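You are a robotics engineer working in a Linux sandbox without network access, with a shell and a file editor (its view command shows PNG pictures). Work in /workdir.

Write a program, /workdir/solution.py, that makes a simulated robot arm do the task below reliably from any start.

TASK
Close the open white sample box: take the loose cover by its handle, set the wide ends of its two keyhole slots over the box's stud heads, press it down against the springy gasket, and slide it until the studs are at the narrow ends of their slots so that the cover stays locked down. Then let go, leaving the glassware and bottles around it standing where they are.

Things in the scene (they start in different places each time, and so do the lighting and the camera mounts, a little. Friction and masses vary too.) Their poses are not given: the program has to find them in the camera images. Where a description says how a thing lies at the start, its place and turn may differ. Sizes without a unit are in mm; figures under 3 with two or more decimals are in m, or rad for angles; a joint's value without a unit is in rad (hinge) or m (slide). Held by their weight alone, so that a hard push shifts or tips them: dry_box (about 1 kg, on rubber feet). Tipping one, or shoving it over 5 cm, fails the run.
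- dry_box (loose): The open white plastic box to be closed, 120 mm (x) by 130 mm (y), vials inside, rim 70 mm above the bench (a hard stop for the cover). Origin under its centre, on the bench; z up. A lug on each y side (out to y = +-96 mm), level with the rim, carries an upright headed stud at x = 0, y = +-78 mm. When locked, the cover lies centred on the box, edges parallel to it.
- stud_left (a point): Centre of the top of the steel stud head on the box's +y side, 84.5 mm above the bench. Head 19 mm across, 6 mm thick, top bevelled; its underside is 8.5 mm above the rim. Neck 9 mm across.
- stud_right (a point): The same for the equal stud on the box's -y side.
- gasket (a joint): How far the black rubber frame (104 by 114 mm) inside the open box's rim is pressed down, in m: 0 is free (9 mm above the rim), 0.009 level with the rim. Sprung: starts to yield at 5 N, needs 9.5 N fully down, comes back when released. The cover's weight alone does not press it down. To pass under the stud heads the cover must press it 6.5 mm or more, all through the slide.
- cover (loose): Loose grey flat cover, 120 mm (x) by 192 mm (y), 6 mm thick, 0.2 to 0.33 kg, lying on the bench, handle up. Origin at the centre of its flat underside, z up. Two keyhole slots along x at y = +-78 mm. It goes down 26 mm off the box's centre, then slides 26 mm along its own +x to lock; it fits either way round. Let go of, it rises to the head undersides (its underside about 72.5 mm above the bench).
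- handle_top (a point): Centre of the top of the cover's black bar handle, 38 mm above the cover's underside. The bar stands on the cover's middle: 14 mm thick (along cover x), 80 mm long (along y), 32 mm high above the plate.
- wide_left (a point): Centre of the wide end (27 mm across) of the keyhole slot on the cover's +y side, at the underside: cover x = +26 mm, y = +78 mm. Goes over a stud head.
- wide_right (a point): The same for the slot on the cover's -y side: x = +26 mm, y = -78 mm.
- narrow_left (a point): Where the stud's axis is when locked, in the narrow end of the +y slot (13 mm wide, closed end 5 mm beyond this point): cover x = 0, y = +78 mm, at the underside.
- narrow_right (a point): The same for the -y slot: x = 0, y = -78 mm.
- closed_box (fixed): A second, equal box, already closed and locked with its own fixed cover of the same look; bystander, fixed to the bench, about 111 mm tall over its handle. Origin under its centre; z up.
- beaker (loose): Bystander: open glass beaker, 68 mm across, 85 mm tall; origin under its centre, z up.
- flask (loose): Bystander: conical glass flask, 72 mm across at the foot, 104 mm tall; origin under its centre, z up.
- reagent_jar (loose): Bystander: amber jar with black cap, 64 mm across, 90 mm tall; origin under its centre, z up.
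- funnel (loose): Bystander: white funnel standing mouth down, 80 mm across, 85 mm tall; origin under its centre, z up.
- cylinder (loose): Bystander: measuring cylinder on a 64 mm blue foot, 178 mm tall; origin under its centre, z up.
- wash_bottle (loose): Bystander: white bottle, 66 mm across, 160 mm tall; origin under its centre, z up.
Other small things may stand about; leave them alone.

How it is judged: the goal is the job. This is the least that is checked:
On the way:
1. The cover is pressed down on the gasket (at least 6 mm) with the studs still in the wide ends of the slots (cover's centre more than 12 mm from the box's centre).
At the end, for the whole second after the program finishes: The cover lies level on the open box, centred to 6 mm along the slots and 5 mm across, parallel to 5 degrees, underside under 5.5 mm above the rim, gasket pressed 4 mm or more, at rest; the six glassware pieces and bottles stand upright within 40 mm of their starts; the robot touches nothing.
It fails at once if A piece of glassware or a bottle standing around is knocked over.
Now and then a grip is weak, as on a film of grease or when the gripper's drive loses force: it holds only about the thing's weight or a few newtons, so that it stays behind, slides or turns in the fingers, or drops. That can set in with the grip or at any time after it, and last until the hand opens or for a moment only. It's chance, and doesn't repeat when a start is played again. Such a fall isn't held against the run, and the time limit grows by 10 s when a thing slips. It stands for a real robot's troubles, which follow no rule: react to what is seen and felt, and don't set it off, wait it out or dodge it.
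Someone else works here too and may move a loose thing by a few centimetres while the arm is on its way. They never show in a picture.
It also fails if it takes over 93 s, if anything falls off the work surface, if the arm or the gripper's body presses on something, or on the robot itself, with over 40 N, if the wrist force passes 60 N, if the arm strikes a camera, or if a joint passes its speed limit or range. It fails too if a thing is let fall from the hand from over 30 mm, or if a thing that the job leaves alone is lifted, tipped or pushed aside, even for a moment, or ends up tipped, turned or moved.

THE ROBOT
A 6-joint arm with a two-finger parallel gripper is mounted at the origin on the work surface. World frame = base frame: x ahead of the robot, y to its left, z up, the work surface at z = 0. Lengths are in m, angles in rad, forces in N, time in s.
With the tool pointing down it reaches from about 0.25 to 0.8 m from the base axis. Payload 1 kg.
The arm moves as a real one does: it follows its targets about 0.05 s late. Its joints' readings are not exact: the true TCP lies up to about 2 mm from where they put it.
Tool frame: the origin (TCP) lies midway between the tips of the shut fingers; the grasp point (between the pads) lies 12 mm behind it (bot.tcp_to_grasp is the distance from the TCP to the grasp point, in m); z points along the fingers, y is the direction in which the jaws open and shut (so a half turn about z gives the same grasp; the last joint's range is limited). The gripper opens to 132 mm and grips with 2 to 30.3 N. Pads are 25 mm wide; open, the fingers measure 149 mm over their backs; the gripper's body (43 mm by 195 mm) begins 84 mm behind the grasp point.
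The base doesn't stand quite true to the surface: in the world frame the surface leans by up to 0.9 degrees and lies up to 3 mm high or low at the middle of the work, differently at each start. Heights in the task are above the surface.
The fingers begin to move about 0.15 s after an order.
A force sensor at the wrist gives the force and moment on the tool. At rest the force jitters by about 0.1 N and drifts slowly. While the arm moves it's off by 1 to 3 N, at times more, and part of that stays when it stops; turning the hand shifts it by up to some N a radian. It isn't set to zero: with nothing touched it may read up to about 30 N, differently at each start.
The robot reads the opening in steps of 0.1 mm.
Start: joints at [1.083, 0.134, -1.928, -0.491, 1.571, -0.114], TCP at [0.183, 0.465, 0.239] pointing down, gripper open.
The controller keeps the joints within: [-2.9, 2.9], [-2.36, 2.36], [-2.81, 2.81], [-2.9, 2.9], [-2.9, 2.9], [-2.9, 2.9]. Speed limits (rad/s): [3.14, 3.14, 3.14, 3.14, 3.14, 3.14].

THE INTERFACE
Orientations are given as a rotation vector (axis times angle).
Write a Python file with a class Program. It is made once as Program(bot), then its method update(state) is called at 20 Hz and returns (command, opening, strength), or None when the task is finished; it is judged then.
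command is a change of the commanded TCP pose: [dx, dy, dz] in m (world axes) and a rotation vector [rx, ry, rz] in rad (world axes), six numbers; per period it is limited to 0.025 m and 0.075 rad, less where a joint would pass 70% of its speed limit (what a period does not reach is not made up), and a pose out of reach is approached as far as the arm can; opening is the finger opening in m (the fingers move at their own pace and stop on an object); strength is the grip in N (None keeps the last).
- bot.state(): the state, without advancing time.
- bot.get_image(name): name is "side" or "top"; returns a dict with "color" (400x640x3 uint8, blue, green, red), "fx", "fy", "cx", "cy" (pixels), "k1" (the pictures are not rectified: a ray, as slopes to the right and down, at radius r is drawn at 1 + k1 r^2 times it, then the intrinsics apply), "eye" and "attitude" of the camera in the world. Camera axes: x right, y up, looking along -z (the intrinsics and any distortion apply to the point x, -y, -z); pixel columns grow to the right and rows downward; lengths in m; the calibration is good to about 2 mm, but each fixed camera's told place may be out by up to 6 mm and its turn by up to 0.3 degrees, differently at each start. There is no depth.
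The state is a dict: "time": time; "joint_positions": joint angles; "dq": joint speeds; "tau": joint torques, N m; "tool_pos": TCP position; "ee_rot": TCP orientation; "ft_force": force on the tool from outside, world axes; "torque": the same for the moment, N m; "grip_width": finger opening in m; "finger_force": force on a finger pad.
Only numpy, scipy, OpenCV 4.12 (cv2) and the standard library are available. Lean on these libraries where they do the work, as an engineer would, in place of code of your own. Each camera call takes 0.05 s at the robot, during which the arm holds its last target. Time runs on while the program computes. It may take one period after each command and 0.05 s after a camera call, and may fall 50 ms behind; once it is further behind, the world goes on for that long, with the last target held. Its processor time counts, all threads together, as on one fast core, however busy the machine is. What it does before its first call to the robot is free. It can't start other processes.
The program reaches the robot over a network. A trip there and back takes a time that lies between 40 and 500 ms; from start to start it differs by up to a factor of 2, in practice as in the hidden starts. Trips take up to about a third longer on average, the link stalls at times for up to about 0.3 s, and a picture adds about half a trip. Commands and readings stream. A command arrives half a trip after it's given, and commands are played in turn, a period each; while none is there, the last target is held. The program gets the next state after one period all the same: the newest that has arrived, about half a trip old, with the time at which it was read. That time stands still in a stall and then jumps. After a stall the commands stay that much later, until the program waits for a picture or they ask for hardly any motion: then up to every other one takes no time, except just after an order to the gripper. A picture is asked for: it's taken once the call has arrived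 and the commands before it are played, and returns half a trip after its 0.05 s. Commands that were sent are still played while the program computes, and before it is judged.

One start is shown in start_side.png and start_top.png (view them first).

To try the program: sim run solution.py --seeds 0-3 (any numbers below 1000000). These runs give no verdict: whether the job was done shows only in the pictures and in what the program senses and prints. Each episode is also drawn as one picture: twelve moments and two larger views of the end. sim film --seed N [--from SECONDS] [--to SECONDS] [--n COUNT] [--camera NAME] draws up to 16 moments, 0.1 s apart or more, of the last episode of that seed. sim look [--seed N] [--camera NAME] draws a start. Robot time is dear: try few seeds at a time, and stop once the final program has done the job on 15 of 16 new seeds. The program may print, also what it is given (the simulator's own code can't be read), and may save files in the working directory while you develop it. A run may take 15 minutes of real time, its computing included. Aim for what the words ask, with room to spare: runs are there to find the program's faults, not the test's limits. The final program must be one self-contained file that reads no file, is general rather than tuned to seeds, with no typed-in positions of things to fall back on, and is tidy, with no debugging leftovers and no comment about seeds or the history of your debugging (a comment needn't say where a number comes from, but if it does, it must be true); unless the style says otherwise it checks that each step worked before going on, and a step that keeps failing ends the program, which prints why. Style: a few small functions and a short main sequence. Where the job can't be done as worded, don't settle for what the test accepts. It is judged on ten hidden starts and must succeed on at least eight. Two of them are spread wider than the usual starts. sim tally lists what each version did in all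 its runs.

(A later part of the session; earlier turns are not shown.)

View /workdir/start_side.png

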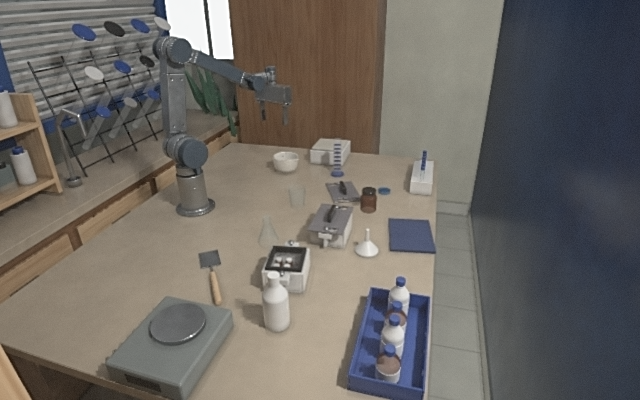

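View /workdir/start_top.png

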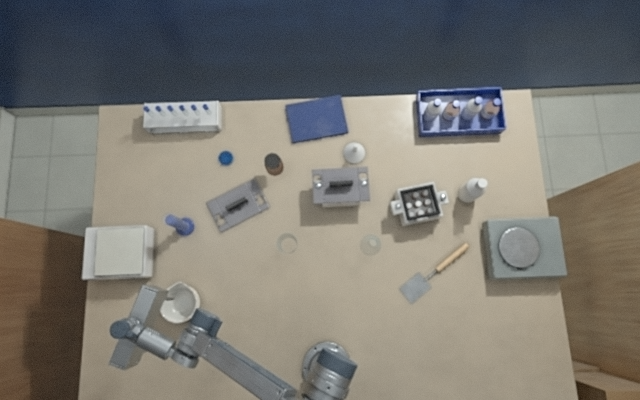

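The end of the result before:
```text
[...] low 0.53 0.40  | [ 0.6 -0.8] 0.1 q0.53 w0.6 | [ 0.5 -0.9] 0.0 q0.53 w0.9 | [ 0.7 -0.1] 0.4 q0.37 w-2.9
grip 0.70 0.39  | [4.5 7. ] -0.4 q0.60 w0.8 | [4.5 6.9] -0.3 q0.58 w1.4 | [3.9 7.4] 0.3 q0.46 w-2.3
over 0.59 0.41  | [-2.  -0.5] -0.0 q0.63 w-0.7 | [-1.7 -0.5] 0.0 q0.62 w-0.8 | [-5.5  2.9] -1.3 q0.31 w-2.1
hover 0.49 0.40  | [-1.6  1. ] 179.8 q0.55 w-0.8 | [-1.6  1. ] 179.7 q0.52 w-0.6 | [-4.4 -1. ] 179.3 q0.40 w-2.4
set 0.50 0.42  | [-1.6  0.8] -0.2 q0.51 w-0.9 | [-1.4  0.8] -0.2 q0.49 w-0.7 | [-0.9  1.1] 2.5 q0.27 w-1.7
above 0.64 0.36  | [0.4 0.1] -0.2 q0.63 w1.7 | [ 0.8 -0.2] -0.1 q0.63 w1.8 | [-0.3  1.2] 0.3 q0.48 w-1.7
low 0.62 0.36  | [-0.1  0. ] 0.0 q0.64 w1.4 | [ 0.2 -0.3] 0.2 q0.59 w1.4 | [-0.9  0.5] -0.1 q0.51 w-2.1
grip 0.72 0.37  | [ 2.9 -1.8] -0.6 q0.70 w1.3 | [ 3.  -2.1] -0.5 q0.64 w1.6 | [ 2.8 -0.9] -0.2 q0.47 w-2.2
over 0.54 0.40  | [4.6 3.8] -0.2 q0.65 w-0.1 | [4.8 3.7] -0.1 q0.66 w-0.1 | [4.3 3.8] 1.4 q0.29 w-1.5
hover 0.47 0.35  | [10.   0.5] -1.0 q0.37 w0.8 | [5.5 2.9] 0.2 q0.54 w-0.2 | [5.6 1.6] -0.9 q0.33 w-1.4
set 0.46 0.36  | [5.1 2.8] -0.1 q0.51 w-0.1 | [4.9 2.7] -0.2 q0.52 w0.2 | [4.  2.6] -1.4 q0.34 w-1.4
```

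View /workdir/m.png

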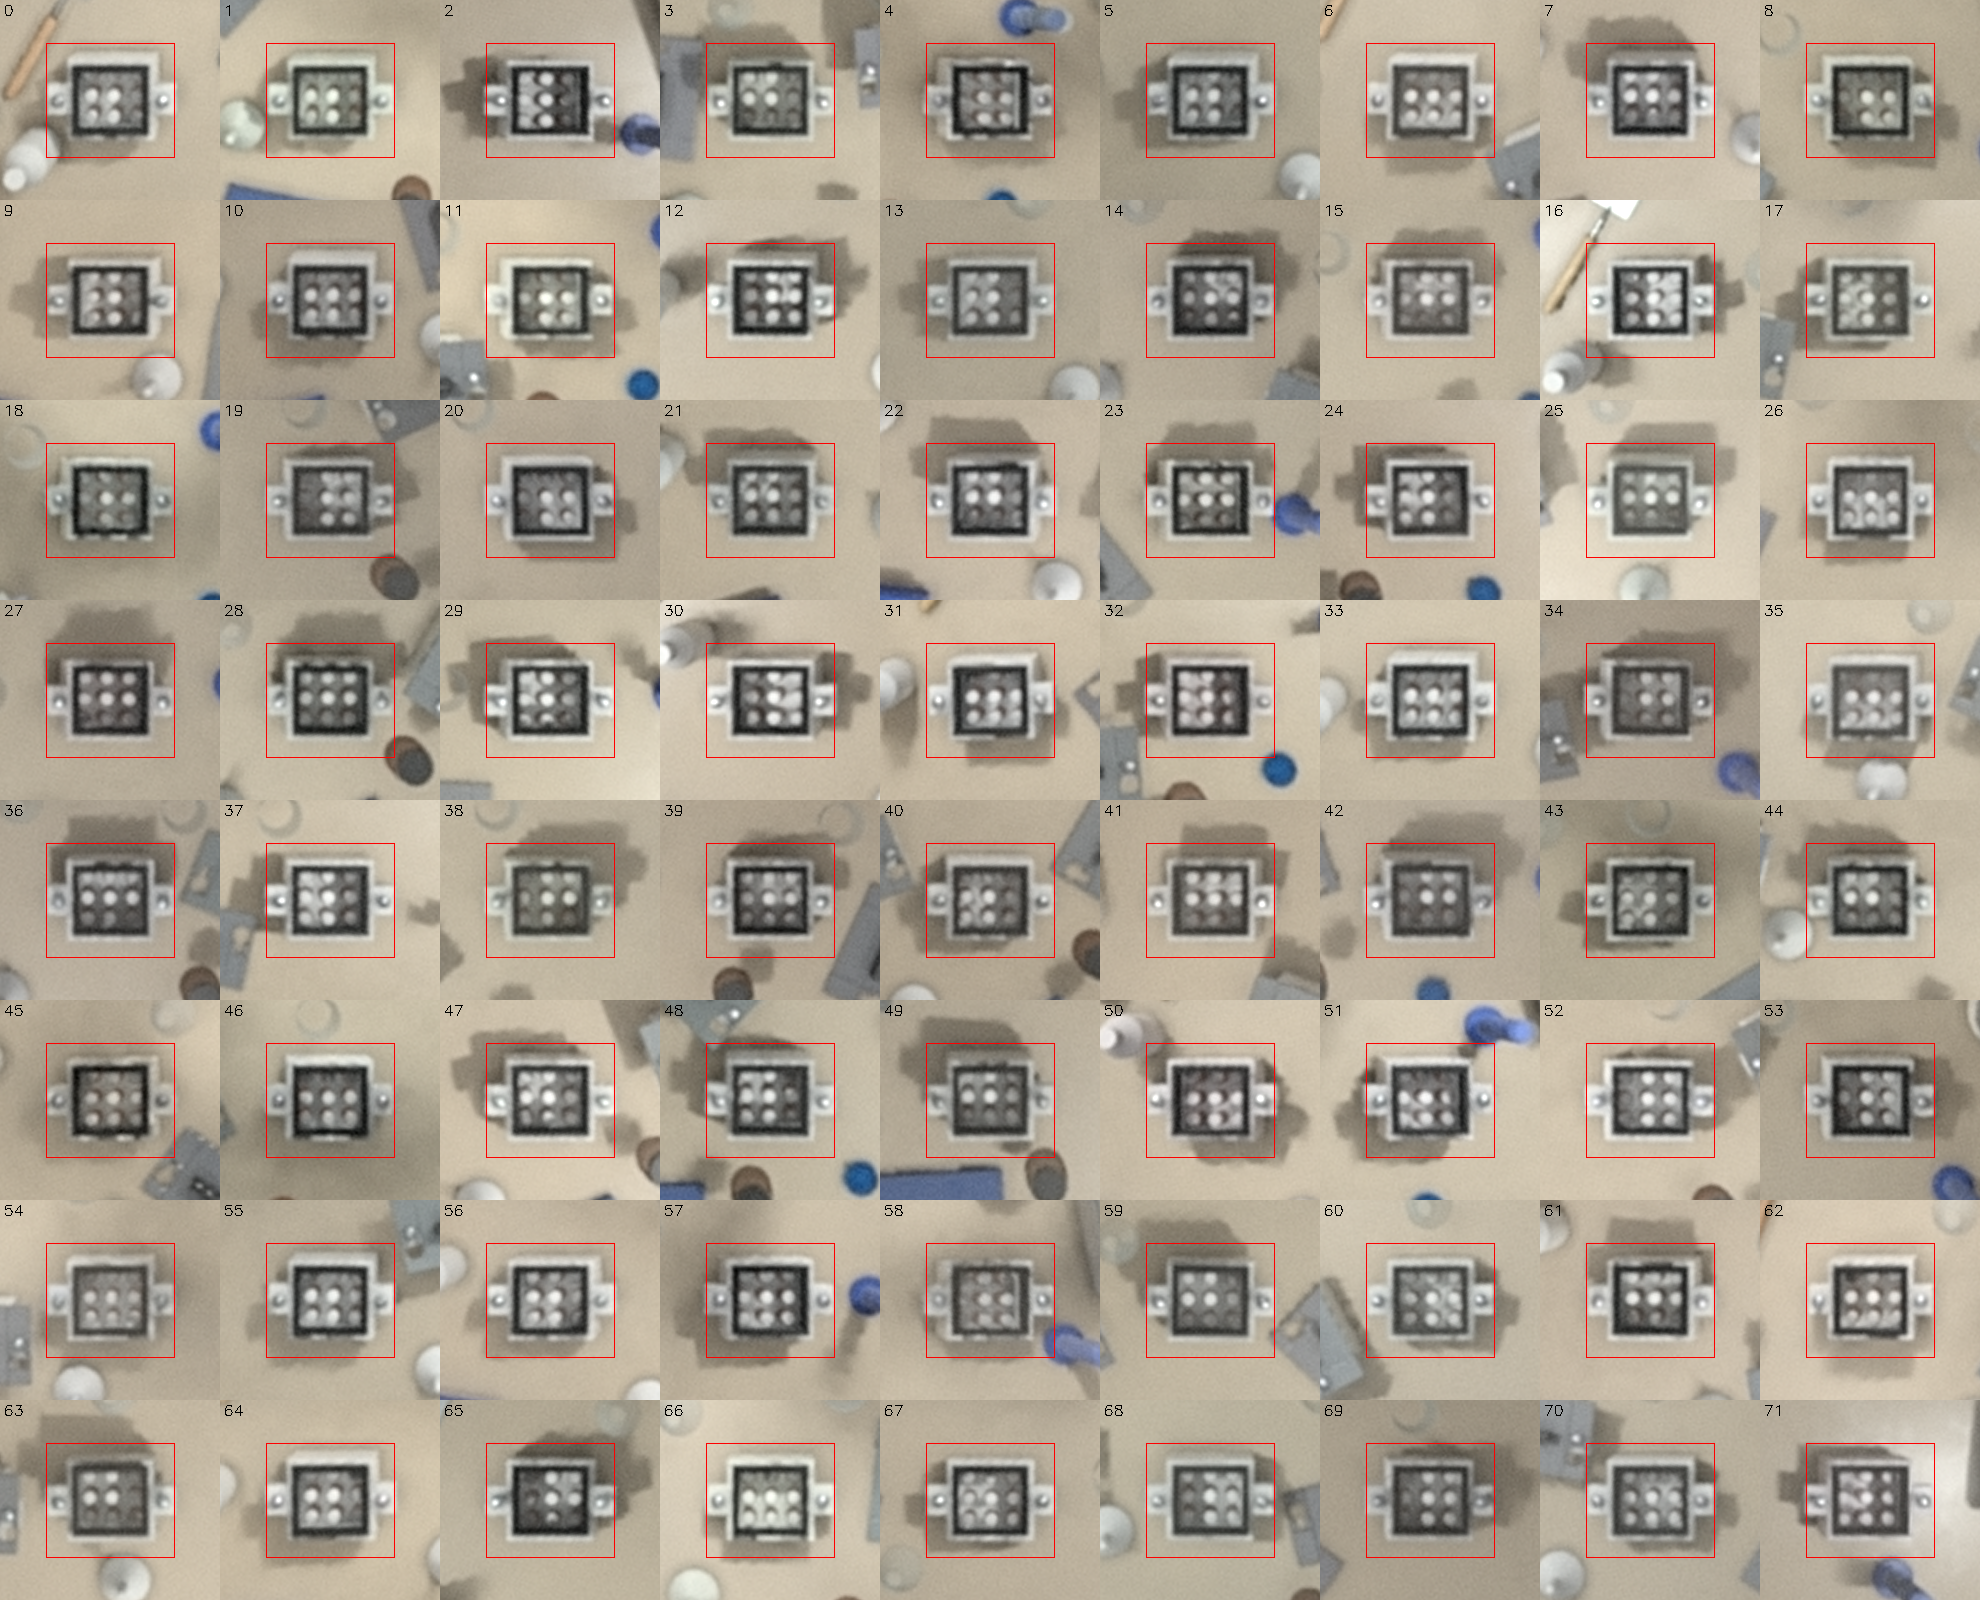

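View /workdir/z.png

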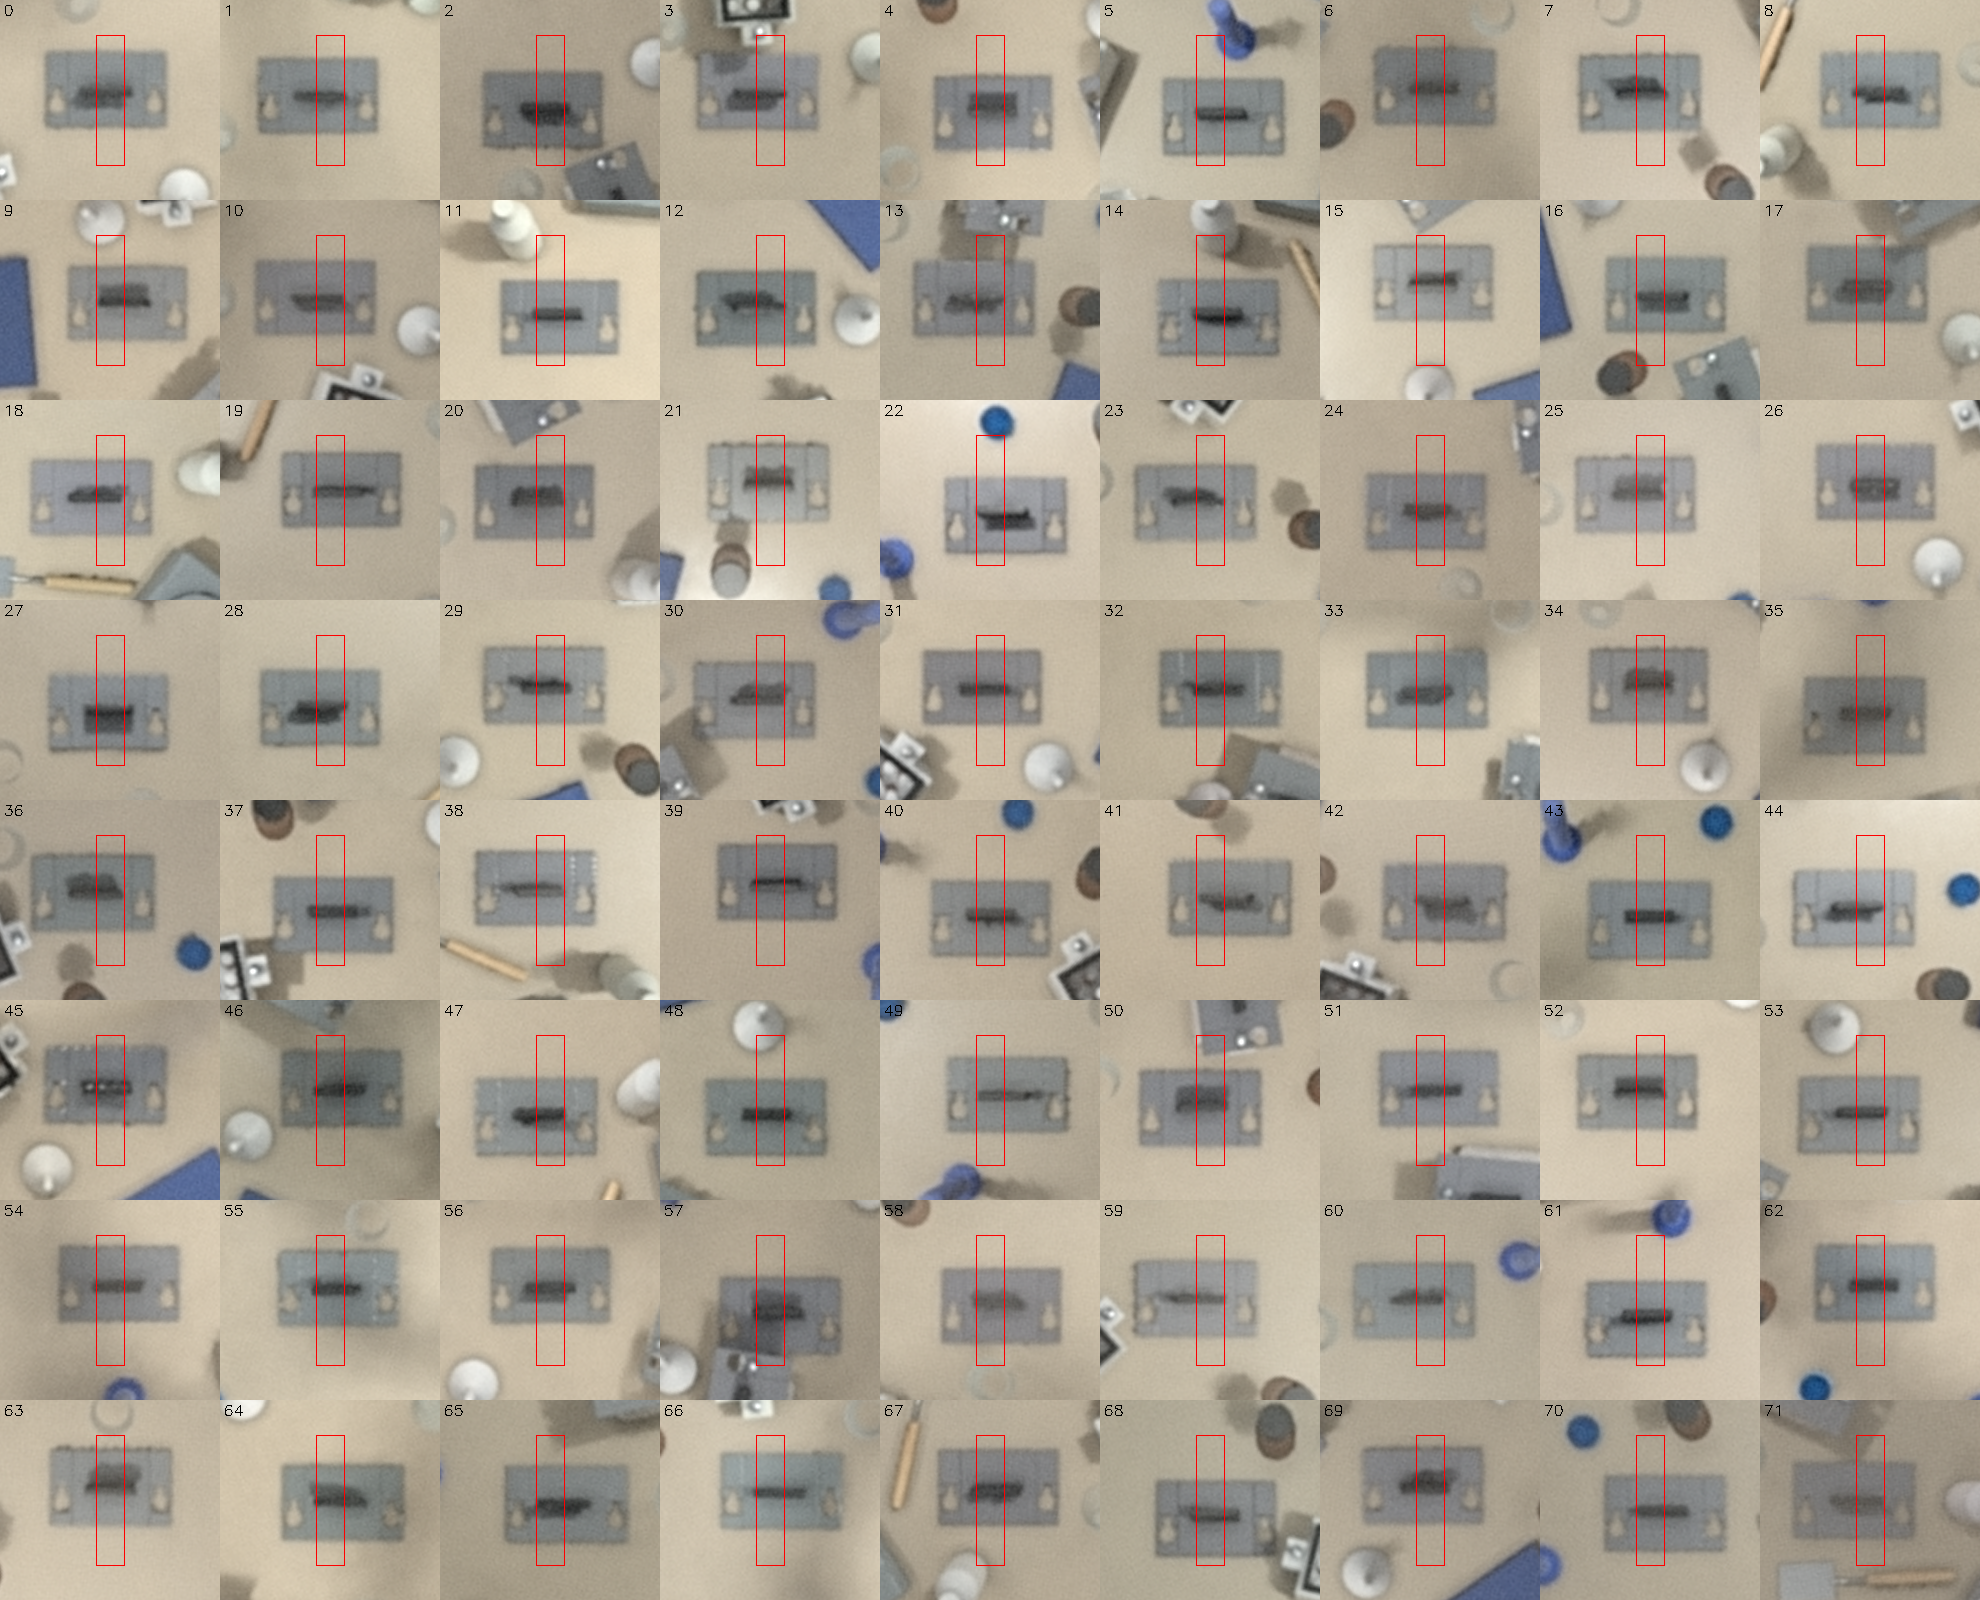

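```bash
cd /workdir; cat > solution.py <<'E'
"""Close the open sample box with its keyhole cover.

The top camera finds the box and the cover by their edges. Its calibration error cancels because
the held cover is lined up with the box as both appear in that camera. Heights are found by touch.
Poses are (x, y, z, yaw). Steps are generators that yield one command per period.
"""
import cv2
import numpy as np
from scipy.optimize import least_squares
from scipy.signal import fftconvolve
from scipy.spatial.transform import Rotation

RIM = 0.070             # box rim above the bench
GASKET = 0.009          # free gasket above the rim
LOCKED = 0.0725         # underside of a locked cover above the bench
PLATE = 0.006           # cover thickness
HANDLE = 0.014          # handle thickness
SLIDE = 0.026           # from the wide to the narrow end of a slot
STUD_Y = 0.078

DT = 0.05
CARRY_Z = 0.215         # TCP height at which the held cover clears the tallest bottle
PEEK_Z = 0.085          # TCP height for the last look at the cover
HOVER = 0.040           # held cover above the rim while it is lined up
OPENING = 0.070
GRIP = 30.0
PRESS = 13.0            # holds the cover on the rim; the gasket takes 9.5 N of it
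ATTEMPTS = 4

CELL = 0.004            # search grid
BENCH = np.arange(0.12, 0.85, CELL), np.arange(-0.66, 0.66, CELL)
UP = np.array([0.0, 0.0, 1.0])
TOOL_DOWN = np.array([[0.0, 1, 0], [1, 0, 0], [0, 0, -1]])      # jaws along x at yaw 0


class Trouble(Exception):
    """A step did not work."""


def turn(yaw):
    return Rotation.from_rotvec(yaw * UP).as_matrix()


def wrap(angle, period=2 * np.pi):
    return (angle + period / 2) % period - period / 2


# ---------------------------------------------------------------- edge models
# A row is one edge point: x, y, outward normal x, y, z of the wall's foot and top,
# and +1 if the part is darker than its surroundings or -1 if it is brighter.

def walls(corners, foot, top, sign=1):
    rows = []
    for a, b in zip(np.array(corners), np.array(corners[1:])):
        length = np.linalg.norm(b - a)
        along = (b - a) / length
        for t in np.linspace(CELL, length - CELL, int(length / CELL)):
            rows.append([*(a + t * along), along[1], -along[0], foot, top, sign])
    return np.array(rows)


def block(x, y, foot, top):
    return walls([(x, -y), (x, y), (-x, y), (-x, -y), (x, -y)], foot, top)


def wide_end(y):
    angles = np.radians(np.arange(-135, 136, 22.5))
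    return np.array([[SLIDE + 0.0135 * c, y + 0.0135 * s, -c, -s, 0, PLATE, 1]
                     for c, s in zip(np.cos(angles), np.sin(angles))])


LUG = np.array([(0.024, 0.065), (0.024, 0.096), (-0.024, 0.096), (-0.024, 0.065)])
COVER = np.vstack([block(0.060, 0.096, 0, PLATE), wide_end(STUD_Y), wide_end(-STUD_Y)])
BOX = np.vstack([block(0.052, 0.057, RIM, RIM + GASKET),
                 walls(LUG, RIM - 0.01, RIM, -1), walls(-LUG, RIM - 0.01, RIM, -1)])


# ---------------------------------------------------------------- vision

def grid(xs, ys, z):
    x, y = np.meshgrid(xs, ys, indexing="ij")
    return np.dstack([x, y, np.full_like(x, z)])


class View:
    """One camera picture, sampled at world points."""

    def __init__(self, shot):
        self.shot = shot
        self.eye = np.asarray(shot["eye"])
        self.axes = Rotation.from_rotvec(shot["attitude"]).as_matrix()
        blue, _, red = cv2.split(shot["color"].astype(np.float32))
        self.tone = red / np.median(self.sample(red, grid(*BENCH, 0)[::5, ::5]))
        self.warmth = np.log((red + 10) / (blue + 10))      # unchanged by shadows

    def sample(self, image, points):
        shot, p = self.shot, (points - self.eye) @ self.axes
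        x, y = p[..., 0] / -p[..., 2], p[..., 1] / p[..., 2]
        k = 1 + shot["k1"] * (x * x + y * y)
        u, v = shot["cx"] + shot["fx"] * k * x, shot["cy"] + shot["fy"] * k * y
        return cv2.remap(image, u.astype(np.float32), v.astype(np.float32), cv2.INTER_CUBIC,
                         borderMode=cv2.BORDER_REPLICATE)

    def at_height(self, points, z):
        """Where the rays through the points meet height z."""
        rays = points - self.eye
        return self.eye + rays * ((z - self.eye[2]) / rays[..., 2])[..., None]

    def silhouette(self, model, pose):
        rot = turn(pose[3])[:, :2]
        points, normals = model[:, :2] @ rot.T + pose[:3], model[:, 2:4] @ rot.T
        facing = np.sum((self.eye - points) * normals, axis=1) > 0
        points[:, 2] += np.where(facing, model[:, 4], model[:, 5])
        return points, normals


def search(view, model, z, area, yaws, avoid=None):
    """The pose whose edge directions agree best with the picture, and that agreement (up to 1)."""
    image = view.tone + 2 * view.warmth if model is COVER else view.tone
    points = grid(*area, z + model[0, 5])
    half = int(0.116 / CELL)
    padded = [axis[0] + CELL * np.arange(-half, len(axis) + half) for axis in area]
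    flat = view.sample(image, grid(*padded, z + model[0, 5]))
    dx, dy = np.gradient(cv2.GaussianBlur(flat, (0, 0), 0.8))
    slope = (dx + 1j * dy) / (np.hypot(dx, dy) + 0.02)
    kernels = np.zeros((len(yaws), 2 * half + 1, 2 * half + 1), np.complex64)
    for kernel, yaw in zip(kernels, yaws):
        cells = half - np.rint(model[:, :2] @ turn(yaw)[:2, :2].T / CELL).astype(int)
        normals = (model[:, 2] + 1j * model[:, 3]) * np.exp(1j * yaw) * model[:, 6]
        np.add.at(kernel, tuple(cells.T), normals.conj() / len(model))
    scores = fftconvolve(slope[None], kernels, "valid", axes=(1, 2)).real
    if avoid is not None:
        seen_at = view.at_height(avoid[:3], points[0, 0, 2])
        scores[:, np.linalg.norm(points - seen_at, axis=2) < 0.05] = 0
    k, i, j = np.unravel_index(scores.argmax(), scores.shape)
    return np.array([*points[i, j, :2], z, yaws[k]]), scores[k, i, j]


def refine(view, model, pose, reaches=(0.008, 0.005, 0.004)):
    """Sub-pixel edge fit. Returns the pose and the share of edge points that support it."""
    z, values = pose[2], np.array([pose[0], pose[1], pose[3], 0.0])     # last: edge shift by blur
    for reach in reaches:
        points, normals = view.silhouette(model, np.r_[values[:2], z, values[2]])
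        offsets = np.arange(-reach, reach + 1e-6, 0.00025)
        rays, step = points[:, None] + offsets[:, None] * normals[:, None], 0.002 * normals[:, None]
        rise = (view.sample(view.tone, rays + step) - view.sample(view.tone, rays - step)) * model[:, 6:]
        best, strength = rise.argmax(1), rise.max(1)
        found = (best > 0) & (best < len(offsets) - 1) & (strength > 0.03)
        edges = points + offsets[best, None] * normals
        weight = found * np.clip(strength / 0.10, 0, 1)

        def misfit(v):
            p, n = view.silhouette(model, np.r_[v[:2], z, v[2]])
            return np.sum((view.at_height(edges, p[:, 2]) - p) * n, axis=1) - v[3] * model[:, 6]

        values = least_squares(lambda v: 1000 * np.r_[weight * misfit(v), v[3]], values,
                               loss="soft_l1" if reach > 0.006 else "cauchy", f_scale=0.8,
                               x_scale=[0.001, 0.001, 0.01, 0.001], max_nfev=15).x
    return np.r_[values[:2], z, values[2]], np.mean(found & (np.abs(misfit(values)) < 0.0018))


def track(view, model, guess, shift, twist, avoid=None):
    """Look for a thing within a shift and a twist of a guess. Returns its pose and support."""
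    span = CELL * np.arange(-round(shift / CELL), round(shift / CELL) + 1)
    yaws = guess[3] + 0.06 * np.arange(-round(twist / 0.06), round(twist / 0.06) + 1)
    pose, _ = search(view, model, guess[2], (guess[0] + span, guess[1] + span), yaws, avoid)
    return refine(view, model, pose)


def find_box(view):
    pose, score = search(view, BOX, 0, BENCH, np.radians(np.arange(0, 180, 4)))
    if score < 0.55:
        raise Trouble("the open box is not in sight")
    return refine(view, BOX, pose)[0]


def find_covers(view):
    """The loose cover and the closed box's cover, told apart by their apparent size."""
    yaws = np.radians(np.arange(0, 360, 4))
    first, _ = search(view, COVER, LOCKED / 2, BENCH, yaws)
    second, _ = search(view, COVER, LOCKED / 2, BENCH, yaws, avoid=first)
    fits = [[track(view, COVER, np.r_[view.at_height(pose[:3], z), pose[3]], 0.008, 0.06)
             for z in (0, LOCKED)] for pose in (first, second)]
    loose, closed = max((fits[0][0], fits[1][1]), (fits[1][0], fits[0][1]),
                        key=lambda pair: pair[0][1] + pair[1][1])
    if loose[1] < 0.4:
        raise Trouble("the loose cover is not in sight")
    return loose[0], closed[0]


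def gap(points, pose, x=0.060, y=0.096):
    """Distance of points from the rectangle of half sizes x, y at a pose."""
    local = np.abs((points - pose[:3]) @ turn(pose[3]))[..., :2]
    return np.linalg.norm(np.maximum(local - (x, y), 0), axis=-1)


def find_clutter(view, box, cover):
    """Points at rim height where something other than the bench, the box or the cover shows."""
    points = grid(*BENCH, RIM)
    warmth = view.sample(cv2.GaussianBlur(view.warmth, (0, 0), 1), points)
    bench = np.median(warmth[gap(points, box) < 0.15])
    floor = view.at_height(points, 0)
    own = np.min([gap(points, box, y=0.065), gap(floor, box, y=0.065), gap(points, box, x=0.024),
                  gap(floor, box, x=0.024), gap(floor, cover)], axis=0) < 0.010
    return points[(np.abs(warmth - bench) > 0.06) & ~own]


# ---------------------------------------------------------------- arm

def wrist_middle(place):
    """The yaw that puts the last joint in the middle of its range when the TCP is at a place."""
    return np.arctan2(place[1], place[0]) - 0.11 - np.pi / 2


class Arm:
    """Streams commands and keeps count of the commanded pose, which runs ahead of the readings."""

    def __init__(self, bot):
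        self.bot, self.state = bot, bot.state()
        self.target = self.pos.copy()
        self.rot = Rotation.from_rotvec(self.state["ee_rot"])
        jaws = self.rot.as_matrix()[:, 1]
        self.yaw = np.arctan2(jaws[1], jaws[0])
        self.opening = OPENING
        self.zero = np.zeros(3)

    @property
    def pos(self):
        return np.asarray(self.state["tool_pos"])

    @property
    def force(self):
        return np.asarray(self.state["ft_force"]) - self.zero

    @property
    def holding(self):
        return abs(self.state["grip_width"] - HANDLE) < 0.002

    def command(self, target, yaw=None):
        self.yaw = self.yaw if yaw is None else yaw
        rot = Rotation.from_matrix(turn(self.yaw) @ TOOL_DOWN)
        change = np.r_[target - self.target, (rot * self.rot.inv()).as_rotvec()]
        self.target, self.rot = np.array(target), rot
        return change, self.opening, GRIP

    def hold(self, seconds):
        for _ in range(round(seconds / DT)):
            yield self.command(self.target)

    def wait(self, done, seconds=2.5):
        for _ in range(round(seconds / DT)):
            if done():
                return
            yield self.command(self.target)

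    def move(self, goal, yaw=None):
        """A smooth move that swings about the base, with the wrist kept within its range."""
        yaw = self.yaw if yaw is None else wrist_middle(goal) + wrap(yaw - wrist_middle(goal))
        start, end = (np.array([np.hypot(p[0], p[1]), np.arctan2(p[1], p[0]), p[2], a])
                      for p, a in ((self.target, self.yaw), (goal, yaw)))
        change, distance = end - start, np.linalg.norm(goal - self.target)
        seconds = max(0.2, np.sqrt(5 * distance), abs(change[1]) / 0.7, abs(change[3]) / 0.85,
                      abs(change[3] - change[1]) / 1.2)
        steps = int(np.ceil(seconds / DT))
        for phase in np.pi * np.arange(1, steps + 1) / steps:
            radius, azimuth, z, angle = start + change * (1 - np.cos(phase)) / 2
            yield self.command(np.array([radius * np.cos(azimuth), radius * np.sin(azimuth), z]), angle)

    def move_z(self, z):
        yield from self.move(np.r_[self.target[:2], z])

    def look(self):
        yield from self.hold(0.2)
        view = View(self.bot.get_image("top"))
        self.state = self.bot.state()
        return view

    def tare(self):
        """Wait until the arm has caught up, then take the free force reading as zero."""
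        yield from self.wait(lambda: np.linalg.norm(self.pos - self.target) < 0.0025)
        readings = []
        for _ in range(6):
            yield self.command(self.target)
            readings.append(self.state["ft_force"])
        self.zero = np.mean(readings[2:], axis=0)

    def feel_down(self, limit, floor):
        """Descend to a force limit. Returns the heights of the first touch and of the stop."""
        yield from self.tare()
        bias, touched = self.pos[2] - self.target[2], self.pos[2]
        while self.force[2] < limit:
            if self.pos[2] < floor:
                raise Trouble("felt nothing on the way down")
            if self.force[2] < 3.5:
                touched = self.pos[2]
            lowest = self.pos[2] - bias - 0.0048        # a bounded lead bounds the force
            z = np.clip(lowest, self.target[2] - 0.009 * DT, self.target[2])
            yield self.command(np.r_[self.target[:2], z])
        self.bias = bias
        return touched, self.pos[2]
E
cat > t4.py <<'E'
from solution import *
import pickle,sys,time
base=pickle.load(open('data/p0.pkl','rb'))['top'][0]
base=dict(base,eye=np.array([.25,-.01,1.52]),attitude=np.array([.158,-.149,-1.58]))
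tiles=[]
for s in range(72):
    im=cv2.imread('looks/top_%d.png'%s); t=time.process_time()
    v=View(dict(base,color=im))
    b=find_box(v); c,k=find_covers(v); cl=find_clutter(v,b,c); t=time.process_time()-t
    q=[track(v,COVER,np.r_[v.at_height(p[:3],z),p[3]],.008,.06)[1] for p in (c,k) for z in (0,LOCKED)]
    cost=[]
    for sg in (1,-1):
        p=b.copy();p[:3]+=sg*SLIDE*turn(b[3])[:,0]; cost.append(np.exp(-gap(cl,p)/.008).sum())
    print(s,np.round(q,2),'%.2f'%(q[0]+q[3]-q[1]-q[2]),np.round(cost,1),'%.1fs'%t)
E
python3 t4.py
```

```text
0 [0.83 0.71 0.49 0.64] 0.26 [26.8 72.9] 2.7s
1 [0.77 0.63 0.52 0.69] 0.31 [12.5  7.5] 1.8s
2 [0.63 0.54 0.6  0.66] 0.14 [ 7.5 15.5] 2.2s
3 [0.64 0.47 0.45 0.6 ] 0.32 [0.5 2. ] 1.0s
4 [0.66 0.38 0.55 0.53] 0.26 [23.8  0.2] 1.4s
5 [0.88 0.75 0.58 0.65] 0.20 [0.  2.1] 1.0s
6 [0.75 0.6  0.37 0.55] 0.34 [ 0.5 30.1] 3.3s
7 [0.88 0.69 0.49 0.73] 0.43 [0.4 1. ] 0.9s
8 [0.76 0.63 0.51 0.61] 0.24 [0. 0.] 3.0s
9 [0.74 0.51 0.5  0.54] 0.26 [39.2  0.1] 0.9s
10 [0.72 0.62 0.52 0.64] 0.23 [0.1 0.2] 1.1s
11 [0.84 0.49 0.54 0.66] 0.47 [ 0.5 24.5] 0.9s
12 [0.82 0.61 0.53 0.82] 0.51 [0. 0.] 0.9s
13 [0.69 0.56 0.38 0.54] 0.29 [0.1 1.1] 3.7s
14 [0.82 0.75 0.18 0.56] 0.46 [1.  0.1] 1.8s
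15 [0.89 0.68 0.53 0.55] 0.24 [0. 0.] 1.4s
16 [0.81 0.6  0.51 0.63] 0.33 [36.2 26.2] 0.9s
17 [0.7  0.66 0.45 0.48] 0.08 [1.6 3.6] 0.9s
18 [0.82 0.69 0.4  0.43] 0.16 [7.5 0.6] 1.0s
19 [0.87 0.65 0.63 0.75] 0.35 [15.4 17.4] 1.4s
20 [0.83 0.51 0.5  0.65] 0.48 [0.  0.2] 0.9s
21 [0.68 0.64 0.51 0.58] 0.12 [0.3 0.2] 2.1s
22 [0.86 0.76 0.3  0.72] 0.52 [7.7 0. ] 0.9s
23 [0.76 0.64 0.38 0.64] 0.38 [16.7 24.1] 0.9s
24 [0.66 0.63 0.57 0.68] 0.14 [0.  2.4] 0.9s
25 [0.75 0.6  0.49 0.31] -0.03 [2.6 0. ] 1.6s
26 [0.79 0.6  0.36 0.51] 0.34 [0. 0.] 0.9s
27 [0.65 0.48 0.55 0.64] 0.26 [0. 0.] 0.9s
28 [0.79 0.56 0.47 0.69] 0.45 [ 3.4 47.3] 0.9s
29 [0.8  0.66 0.48 0.63] 0.29 [0. 0.] 1.2s
30 [0.77 0.65 0.45 0.53] 0.20 [0.2 2.7] 0.9s
31 [0.86 0.58 0.57 0.67] 0.38 [1.1 1.3] 1.2s
32 [0.8  0.71 0.5  0.63] 0.21 [ 1.6 45.4] 0.9s
33 [0.79 0.63 0.48 0.66] 0.34 [0.4 0.4] 0.9s
34 [0.81 0.51 0.61 0.68] 0.37 [12.5  1.4] 2.5s
35 [0.75 0.65 0.48 0.52] 0.14 [18.5  0.8] 0.8s
36 [0.66 0.77 0.48 0.7 ] 0.11 [0.  0.5] 2.1s
37 [0.77 0.55 0.57 0.7 ] 0.35 [0. 0.] 0.9s
38 [0.85 0.7  0.59 0.8 ] 0.36 [0. 0.] 1.0s
39 [0.88 0.68 0.49 0.66] 0.36 [0.  2.6] 0.9s
40 [0.77 0.66 0.6  0.66] 0.17 [1.8 2.1] 0.9s
41 [0.8  0.7  0.23 0.7 ] 0.58 [0.9 0. ] 0.9s
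42 [0.65 0.66 0.5  0.61] 0.10 [0.9 0. ] 0.9s
43 [0.75 0.75 0.44 0.63] 0.20 [0.  0.9] 3.6s
44 [0.75 0.73 0.52 0.68] 0.17 [46.9 13.6] 2.0s
45 [0.61 0.6  0.43 0.7 ] 0.27 [0.  0.5] 0.9s
46 [0.63 0.49 0.45 0.51] 0.20 [0.  1.1] 2.1s
47 [0.77 0.75 0.29 0.6 ] 0.34 [0.2 0.5] 0.9s
48 [0.82 0.7  0.45 0.5 ] 0.16 [ 5.6 33.3] 0.9s
49 [0.82 0.73 0.51 0.67] 0.26 [56.7  0.1] 0.9s
50 [0.84 0.69 0.5  0.67] 0.32 [ 0.2 26.2] 0.9s
51 [0.81 0.62 0.42 0.57] 0.34 [65.4  0.3] 3.5s
52 [0.88 0.62 0.56 0.69] 0.40 [0.5 0.2] 0.9s
53 [0.86 0.65 0.45 0.58] 0.34 [2.9 0. ] 0.9s
54 [0.91 0.73 0.51 0.63] 0.31 [9.  2.1] 0.9s
55 [0.75 0.67 0.34 0.45] 0.19 [11.9  1.6] 0.9s
56 [0.75 0.58 0.52 0.63] 0.28 [0.3 0.3] 2.4s
57 [0.69 0.55 0.35 0.27] 0.05 [3.6 3.6] 1.0s
58 [0.79 0.63 0.57 0.62] 0.21 [ 14.9 102.9] 1.6s
59 [0.68 0.71 0.32 0.66] 0.31 [1.6 0.1] 0.8s
60 [0.8  0.61 0.42 0.55] 0.32 [5.4 0.6] 2.1s
61 [0.82 0.68 0.34 0.74] 0.54 [0.  0.1] 0.9s
62 [0.81 0.63 0.5  0.63] 0.31 [0.2 0. ] 0.9s
63 [0.7  0.63 0.41 0.56] 0.23 [25.8  0.5] 0.9s
64 [0.76 0.71 0.52 0.54] 0.06 [0.1 0.1] 1.1s
65 [0.62 0.63 0.26 0.53] 0.27 [3. 0.] 0.9s
66 [0.68 0.69 0.43 0.52] 0.07 [1. 0.] 2.0s
67 [0.85 0.71 0.32 0.55] 0.37 [0. 0.] 0.9s
68 [0.9  0.71 0.5  0.52] 0.21 [1.7 1.1] 1.2s
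69 [0.65 0.61 0.27 0.48] 0.25 [0.  0.1] 0.9s
70 [0.79 0.68 0.43 0.49] 0.17 [11.8 50.3] 0.9s
71 [0.65 0.54 0.37 0.48] 0.21 [54.6 39.8] 0.9s
```

```bash
cd /workdir; cat > t5.py <<'E'
from solution import *
import pickle,sys,time
base=pickle.load(open('data/p0.pkl','rb'))['top'][0]
base=dict(base,eye=np.array([.25,-.01,1.52]),attitude=np.array([.158,-.149,-1.58]))
yaws = np.radians(np.arange(0, 360, 4))
def slots(v,p):
    xs=np.linspace(0,SLIDE,6)
    w=lambda xs:v.sample(v.warmth,grid(xs,[-STUD_Y,STUD_Y],PLATE/2)@turn(p[3]).T+p[:3]).mean()
    return w(xs)-w(-.018-xs)
R=[]
for s in range(72):
    v=View(dict(base,color=cv2.imread('looks/top_%d.png'%s)))
    a,sa=search(v,COVER,0,BENCH,yaws); b,sb=search(v,COVER,0,BENCH,yaws,avoid=a)
    _,sl=search(v,COVER,LOCKED,BENCH,yaws,avoid=a)
    a=refine(v,COVER,a)[0]; b=refine(v,COVER,b)[0]
    R.append((s,sa,sb,sl,slots(v,a),slots(v,b),slots(v,a+[0,0,0,np.pi])))
R=np.array(R); np.set_printoptions(precision=3,suppress=True); print(R.min(0),R.max(0),sep='\n')
print(np.sort(R[:,1]-R[:,2])[:6],np.sort(R[:,4]-R[:,5])[:6],np.sort(R[:,3])[:6]); print(R[np.argsort(R[:,4]-R[:,5])[:5]])
E
python3 t5.py
```

```text
[ 0.     0.725  0.532  0.643  0.096 -0.011 -0.116]
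[71.     0.854  0.78   0.808  0.165  0.091 -0.068]
[0.038 0.039 0.042 0.042 0.047 0.054] [0.06  0.062 0.064 0.064 0.064 0.066] [0.643 0.667 0.671 0.677 0.679 0.685]
[[30.     0.811  0.691  0.728  0.113  0.054 -0.088]
 [49.     0.823  0.73   0.769  0.107  0.046 -0.083]
 [38.     0.832  0.753  0.79   0.127  0.064 -0.093]
 [ 6.     0.823  0.751  0.762  0.139  0.075 -0.101]
 [71.     0.784  0.685  0.721  0.099  0.034 -0.069]]
```

```bash
cd /workdir; python3 - <<'E'
s=open('solution.py').read()
a=s.index("def find_covers");b=s.index("def gap(")
s=s[:a]+'''def open_slots(view, cover):
    """How much bench shows through the slots. Studs fill those of the closed box."""
    along = np.linspace(0, SLIDE, 6)
    slot, plate = (view.sample(view.warmth, grid(xs, [-STUD_Y, STUD_Y], PLATE / 2) @ turn(cover[3]).T
                               + cover[:3]).mean() for xs in (along, -0.018 - along))
    return slot - plate


def find_covers(view):
    """The loose cover and the look-alike on the closed box, both as if they lay on the bench."""
    first = search(view, COVER, 0, BENCH, ANY_YAW)
    second = search(view, COVER, 0, BENCH, ANY_YAW, avoid=first[0])
    fits = [(refine(view, COVER, pose)[0], score) for pose, score in (first, second)]
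    fits.sort(key=lambda fit: -fit[1] - 2 * open_slots(view, fit[0]))
    return fits[0][0], fits[1][0]


'''+s[b:]
s=s.replace("BENCH, np.radians(np.arange(0, 180, 4)))","BENCH, ANY_YAW[:45])")
s=s.replace("UP = np.array","ANY_YAW = np.radians(np.arange(0, 360, 4))\nUP = np.array")
s+='''

# ---------------------------------------------------------------- the job

def heading(yaw):
    return turn(yaw)[:, 0]


def entry_pose(box, yaw):
    """Where a cover of this yaw has its wide ends over the studs."""
    return np.r_[box[:3] - SLIDE * heading(yaw), yaw]


class Program:
    def __init__(self, bot):
        self.arm = Arm(bot)
        self.steps = self.run()

    def update(self, state):
        self.arm.state = state
        return next(self.steps, None)

    def best_entry(self, flip):
        """The cost and pose of the clearer, reachable one of the two ways onto the box."""
        options = []
        for yaw in (self.box[3], self.box[3] + np.pi):
            pose = entry_pose(self.box, yaw)
            wrist = abs(wrap(yaw + flip - wrist_middle(pose)))
            crowding = np.exp(-gap(self.clutter, pose) / 0.008).sum()
            options.append((crowding + wrist + 1000 * (wrist > 2.75), pose))
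        return min(options, key=lambda option: option[0])

    def step_aside(self, place, yaw=None):
        """Rise and go to where the arm does not hide a place from the camera."""
        arm = self.arm
        if arm.target[2] < CARRY_Z - 0.001:
            yield from arm.move_z(CARRY_Z)
        radius, azimuth = np.clip(np.hypot(*place[:2]), 0.42, 0.55), np.arctan2(place[1], place[0])
        side = np.sign(np.arctan2(arm.target[1], arm.target[0]) - azimuth + 1e-9)
        if abs(azimuth) > 0.35:
            side = -np.sign(azimuth)
        yield from arm.move(radius * heading(azimuth + side * 0.27 / radius) + CARRY_Z * UP, yaw)

    def pick(self):
        arm = self.arm

        def cost(flip):
            wrist = abs(wrap(self.cover[3] + flip - wrist_middle(self.cover)))
            return self.best_entry(flip)[0] + wrist + 1000 * (wrist > 2.4)

        self.flip = min((0, np.pi), key=cost)
        arm.opening = OPENING
        yield from arm.move(np.r_[self.cover[:2], CARRY_Z], self.cover[3] + self.flip)
        for _ in range(3):
            yield from arm.move(np.r_[self.cover[:2], PEEK_Z], self.cover[3] + self.flip)
            view = yield from arm.look()
            seen, support = track(view, COVER, self.cover, 0.07, 0.5, avoid=self.closed)
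            log("peek", seen, support, seen - self.cover)
            if support < 0.3:
                raise Trouble("the cover is no longer under the hand")
            shift, self.cover = np.linalg.norm((seen - self.cover)[:2]), seen
            if shift < 0.004:
                break
        else:
            raise Trouble("the cover does not stay in one place")
        yield from arm.move(np.r_[self.cover[:2], 0.022], self.cover[3] + self.flip)
        _, plate = yield from arm.feel_down(7, floor=-0.010)
        yield from arm.move_z(plate - arm.bias + 0.0015)
        yield from self.grip()
        self.bench_z = arm.pos[2]
        log("plate", plate, self.bench_z)
        yield from arm.move_z(CARRY_Z)

    def grip(self):
        arm = self.arm
        arm.opening = 0.0
        yield from arm.hold(0.5)
        yield from arm.wait(lambda: arm.state["grip_width"] < HANDLE + 0.001 and arm.state["finger_force"] > 1)
        yield from arm.hold(0.25)
        if not arm.holding:
            raise Trouble("the fingers did not close on the handle")

    def held_cover(self, view, offset, shift):
        """The held cover's offset from the TCP, as the camera sees it."""
        arm = self.arm
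        if not arm.holding:
            raise Trouble("the cover slipped out of the fingers")
        guess = np.r_[arm.pos[:2] + offset, arm.pos[2] - self.bench_z, arm.yaw - self.flip]
        seen, support = track(view, COVER, guess, shift, 0) if shift else refine(view, COVER, guess, (0.005, 0.004))
        log("held", seen[:2] - arm.pos[:2], np.degrees(seen[3] - guess[3]), support)
        return seen[:2] - arm.pos[:2] if support > 0.3 else offset

    def line_up(self):
        arm = self.arm
        yield from self.step_aside(self.box, self.best_entry(self.flip)[1][3] + self.flip)
        view = yield from arm.look()
        offset = self.held_cover(view, np.zeros(2), 0.02)
        box, support = track(view, BOX, self.box, 0.08, 0.6)
        log("box", box, support, box - self.box)
        self.box = box if support > 0.45 else find_box(view)
        entry = self.best_entry(self.flip)[1]
        yield from arm.move(np.r_[entry[:2] - offset, CARRY_Z], entry[3] + self.flip)
        yield from arm.move_z(self.bench_z + RIM + HOVER)
        view = yield from arm.look()
        offset = self.held_cover(view, offset, 0)
        yield from arm.move(arm.target + np.r_[entry[:2] - offset - arm.pos[:2], 0])
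        return entry

    def press(self):
        arm = self.arm
        touched, stopped = yield from arm.feel_down(PRESS + 0.5, floor=self.bench_z + RIM - 0.015)
        log("press", touched - stopped, stopped - self.bench_z - RIM)
        if touched - stopped < 0.005 or stopped > self.bench_z + RIM + 0.011:
            raise Trouble("the cover stopped above the gasket")
        return stopped

    def slide(self, direction, distance):
        arm = self.arm
        across = np.cross(UP, direction)
        start = arm.pos
        steps = round(distance / 0.008 / DT)
        for i in range(-8, steps + 18):
            sideways = arm.force @ across
            change = 0.00012 * DT * ((arm.force[2] - PRESS) * UP + (sideways - np.clip(sideways, -2, 2)) * across)
            yield arm.command(arm.target + change + (0 <= i < steps) * distance / steps * direction)
        return (arm.pos - start) @ direction

    def is_locked(self, rim_z):
        arm = self.arm
        yield from arm.move_z(rim_z - arm.bias + 0.0035)
        yield from arm.hold(1.2)
        log("lock", arm.pos[2] - rim_z, arm.force)
        return arm.force[2] < 4

    def let_go(self):
        arm = self.arm
        arm.opening = 0.045
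        yield from arm.wait(lambda: arm.state["grip_width"] > 0.03)

    def run(self):
        arm = self.arm
        view = yield from arm.look()
        self.box = find_box(view)
        self.cover, self.closed = find_covers(view)
        self.clutter = find_clutter(view, self.box, self.cover)
        try:
            yield from self.pick()
            entry = yield from self.line_up()
            rim_z = yield from self.press()
            log("slid", (yield from self.slide(heading(entry[3]), SLIDE + 0.002)))
            yield from self.is_locked(rim_z)
            yield from self.let_go()
            yield from self.step_aside(self.box)
            view = yield from arm.look()
            seen, support = track(view, COVER, np.r_[self.box[:2], LOCKED, entry[3]], 0.03, 0.2)
            log("final", (seen[:3] - self.box[:3]) @ turn(entry[3]), np.degrees(seen[3] - entry[3]), support)
        except Trouble as why:
            print(why)
            yield from arm.hold(1.5)
            yield from arm.look()
'''
open('solution.py','w').write(s)
E
cat > dev.py <<'E'

import pickle, os, hashlib
np.set_printoptions(precision=4,suppress=True,linewidth=200)
_P=[None]
def log(*a): print('%.1f'%_P[0].arm.state['time'],*[np.round(x,4) if not isinstance(x,str) else x for x in a])
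def _tag(g):
    n=[]
    while g is not None and hasattr(g,'gi_code'): n.append(g.gi_code.co_name); g=g.gi_yieldfrom
    return '/'.join(n[1:])
class _Bot:
    def __init__(s,b,p): s.b=b;s.p=p
    def state(s): return s.b.state()
    def get_image(s,n):
        i=s.b.get_image(n); s.p.shots.append((i,s.b.state())); return i
_Base=Program
class Program(_Base):
    def __init__(s,bot):
        s.shots=[];s.trace=[];_P[0]=s;s.name=None
        super().__init__(_Bot(bot,s))
    def update(s,st):
        r=super().update(st)
        s.trace.append((_tag(s.steps),s.arm.target.copy(),s.arm.yaw,s.arm.zero.copy(),st))
        if s.name is None and s.shots:
            s.name='data/%s.pkl'%hashlib.md5(s.shots[0][0]['eye'].tobytes()).hexdigest()[:4]; print(s.name)
        if r is None: pickle.dump((s.trace,s.shots),open(s.name,'wb'))
        return r
E
cat > tr.py <<'E'
import pickle,sys,numpy as np
np.set_printoptions(precision=1,suppress=True,linewidth=200,floatmode='fixed')
tr,shots=pickle.load(open('data/%s.pkl'%sys.argv[1],'rb')); t0,t1=map(float,sys.argv[2:4]); n=int(sys.argv[4]) if len(sys.argv)>4 else 4
p0=None
for i,(tag,p,y,z,st) in enumerate(tr):
    if t0<=st['time']<=t1 and i%n==0:
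        c,s=np.cos(y),np.sin(y);R=np.array([[c,-s,0],[s,c,0],[0,0,1]])
        if p0 is None: p0=st['tool_pos']*[1,1,0]
        print('%.2f %-22s'%(st['time'],tag[-22:]),(p-p0)@R*1000,(st['tool_pos']-p0)@R*1000,'F',(st['ft_force']-z)@R,'T',st['torque']@R*10,'w%.1f f%.1f'%(st['grip_width']*1000,st['finger_force']))
E
cat solution.py dev.py > run.py; sim run run.py --seeds 0-3
```

```text
seed 0: ran (36.55 s, 1.03 s of it while the program computed)
  peaks (forces smoothed over 0.04 s; joint_speed as a share of its limit): {'wrist_N': 33.1, 'joint_speed': 0.3}
  printed:
    data/e89d.pkl
    7.5 peek [ 0.5184 -0.091   0.      5.6653] 0.5989 [ 0.001  -0.0005  0.      0.0089]
    12.7 plate 0.0079 0.0087
    15.1 held [ 0.0035 -0.0027] -0.6939 0.8132
    15.1 box [ 0.4854 -0.3639  0.      2.7487] 0.8438 [-0.0002  0.0001  0.     -0.0029]
    17.9 held [ 0.0028 -0.0027] -0.3908 0.6044
    25.0 press 0.0091 -0.002
    29.8 slid 0.0258
    31.3 lock -0.0001 [-3.0109 -0.3003 11.49  ]
    35.0 final [0.0003 0.0001 0.0725] -0.2943 0.7143
seed 1: ran (33.17 s, 1.0 s of it while the program computed)
  peaks (forces smoothed over 0.04 s; joint_speed as a share of its limit): {'wrist_N': 26.59, 'joint_speed': 0.42}
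  printed:
    data/ad46.pkl
    5.8 peek [ 0.4752 -0.2106  0.      4.3266] 0.5824 [-0.0008 -0.0005  0.      0.0004]
    13.4 plate 0.0069 0.008
    18.1 held [-0.0115  0.0058] 2.8162 0.2088
    18.1 box [0.6028 0.0012 0.     0.3569] 0.7938 [ 0.      0.      0.     -0.0009]
    20.9 held [ 0.0014 -0.0059] -0.5431 0.2637
    29.2 press 0.0034 0.0096
    the cover stopped above the gasket
seed 2: ran (41.13 s, 1.0 s of it while the program computed)
  peaks (forces smoothed over 0.04 s; joint_speed as a share of its limit): {'wrist_N': 34.76, 'joint_speed': 0.35}; upsets: ['cover was moved 19 mm at 5.3 s']
  printed:
    data/b1dd.pkl
    6.2 peek [ 0.5536 -0.0719  0.      3.7342] 0.5549 [ 0.0165 -0.0081  0.      0.003 ]
    7.5 peek [ 0.5541 -0.0721  0.      3.7167] 0.5275 [ 0.0005 -0.0001  0.     -0.0174]
    15.2 plate 0.0048 0.0086
    19.9 held [ 0.0063 -0.0015] -0.0656 0.6923
    19.9 box [0.4186 0.3554 0.     2.8175] 0.9062 [-0.0001 -0.0001  0.      0.0001]
    22.7 held [ 0.0051 -0.0003] -0.0483 0.3022
    29.5 press 0.01 0.0042
    34.4 slid 0.0223
    35.7 lock 0.0003 [-1.5358  4.29    8.8524]
    39.5 final [-0.001  -0.0014  0.0725] -0.4205 0.5824
seed 3: stopped at 7.44 s: the force at the wrist passed 60 N (7.44 s, 1.02 s of it while the program computed)
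  peaks (forces smoothed over 0.04 s; joint_speed as a share of its limit): {'wrist_N': 60.19, 'joint_speed': 0.31}; upsets: ['cover was moved 25 mm at 3.7 s']
  printed:
    data/35f4.pkl
    5.5 peek [ 0.5109 -0.1868  0.      4.6804] 0.4286 [-0.0122  0.0215  0.     -0.0228]
    6.7 peek [ 0.511  -0.1881  0.      4.7002] 0.4011 [ 0.     -0.0012  0.      0.0198]
seed 0 drawn, picture: /workdir/pics/film_8_0.png
seed 1 drawn, picture: /workdir/pics/film_8_1.png
seed 2 drawn, picture: /workdir/pics/film_8_2.png
seed 3 drawn, picture: /workdir/pics/film_8_3.png
4 run
```

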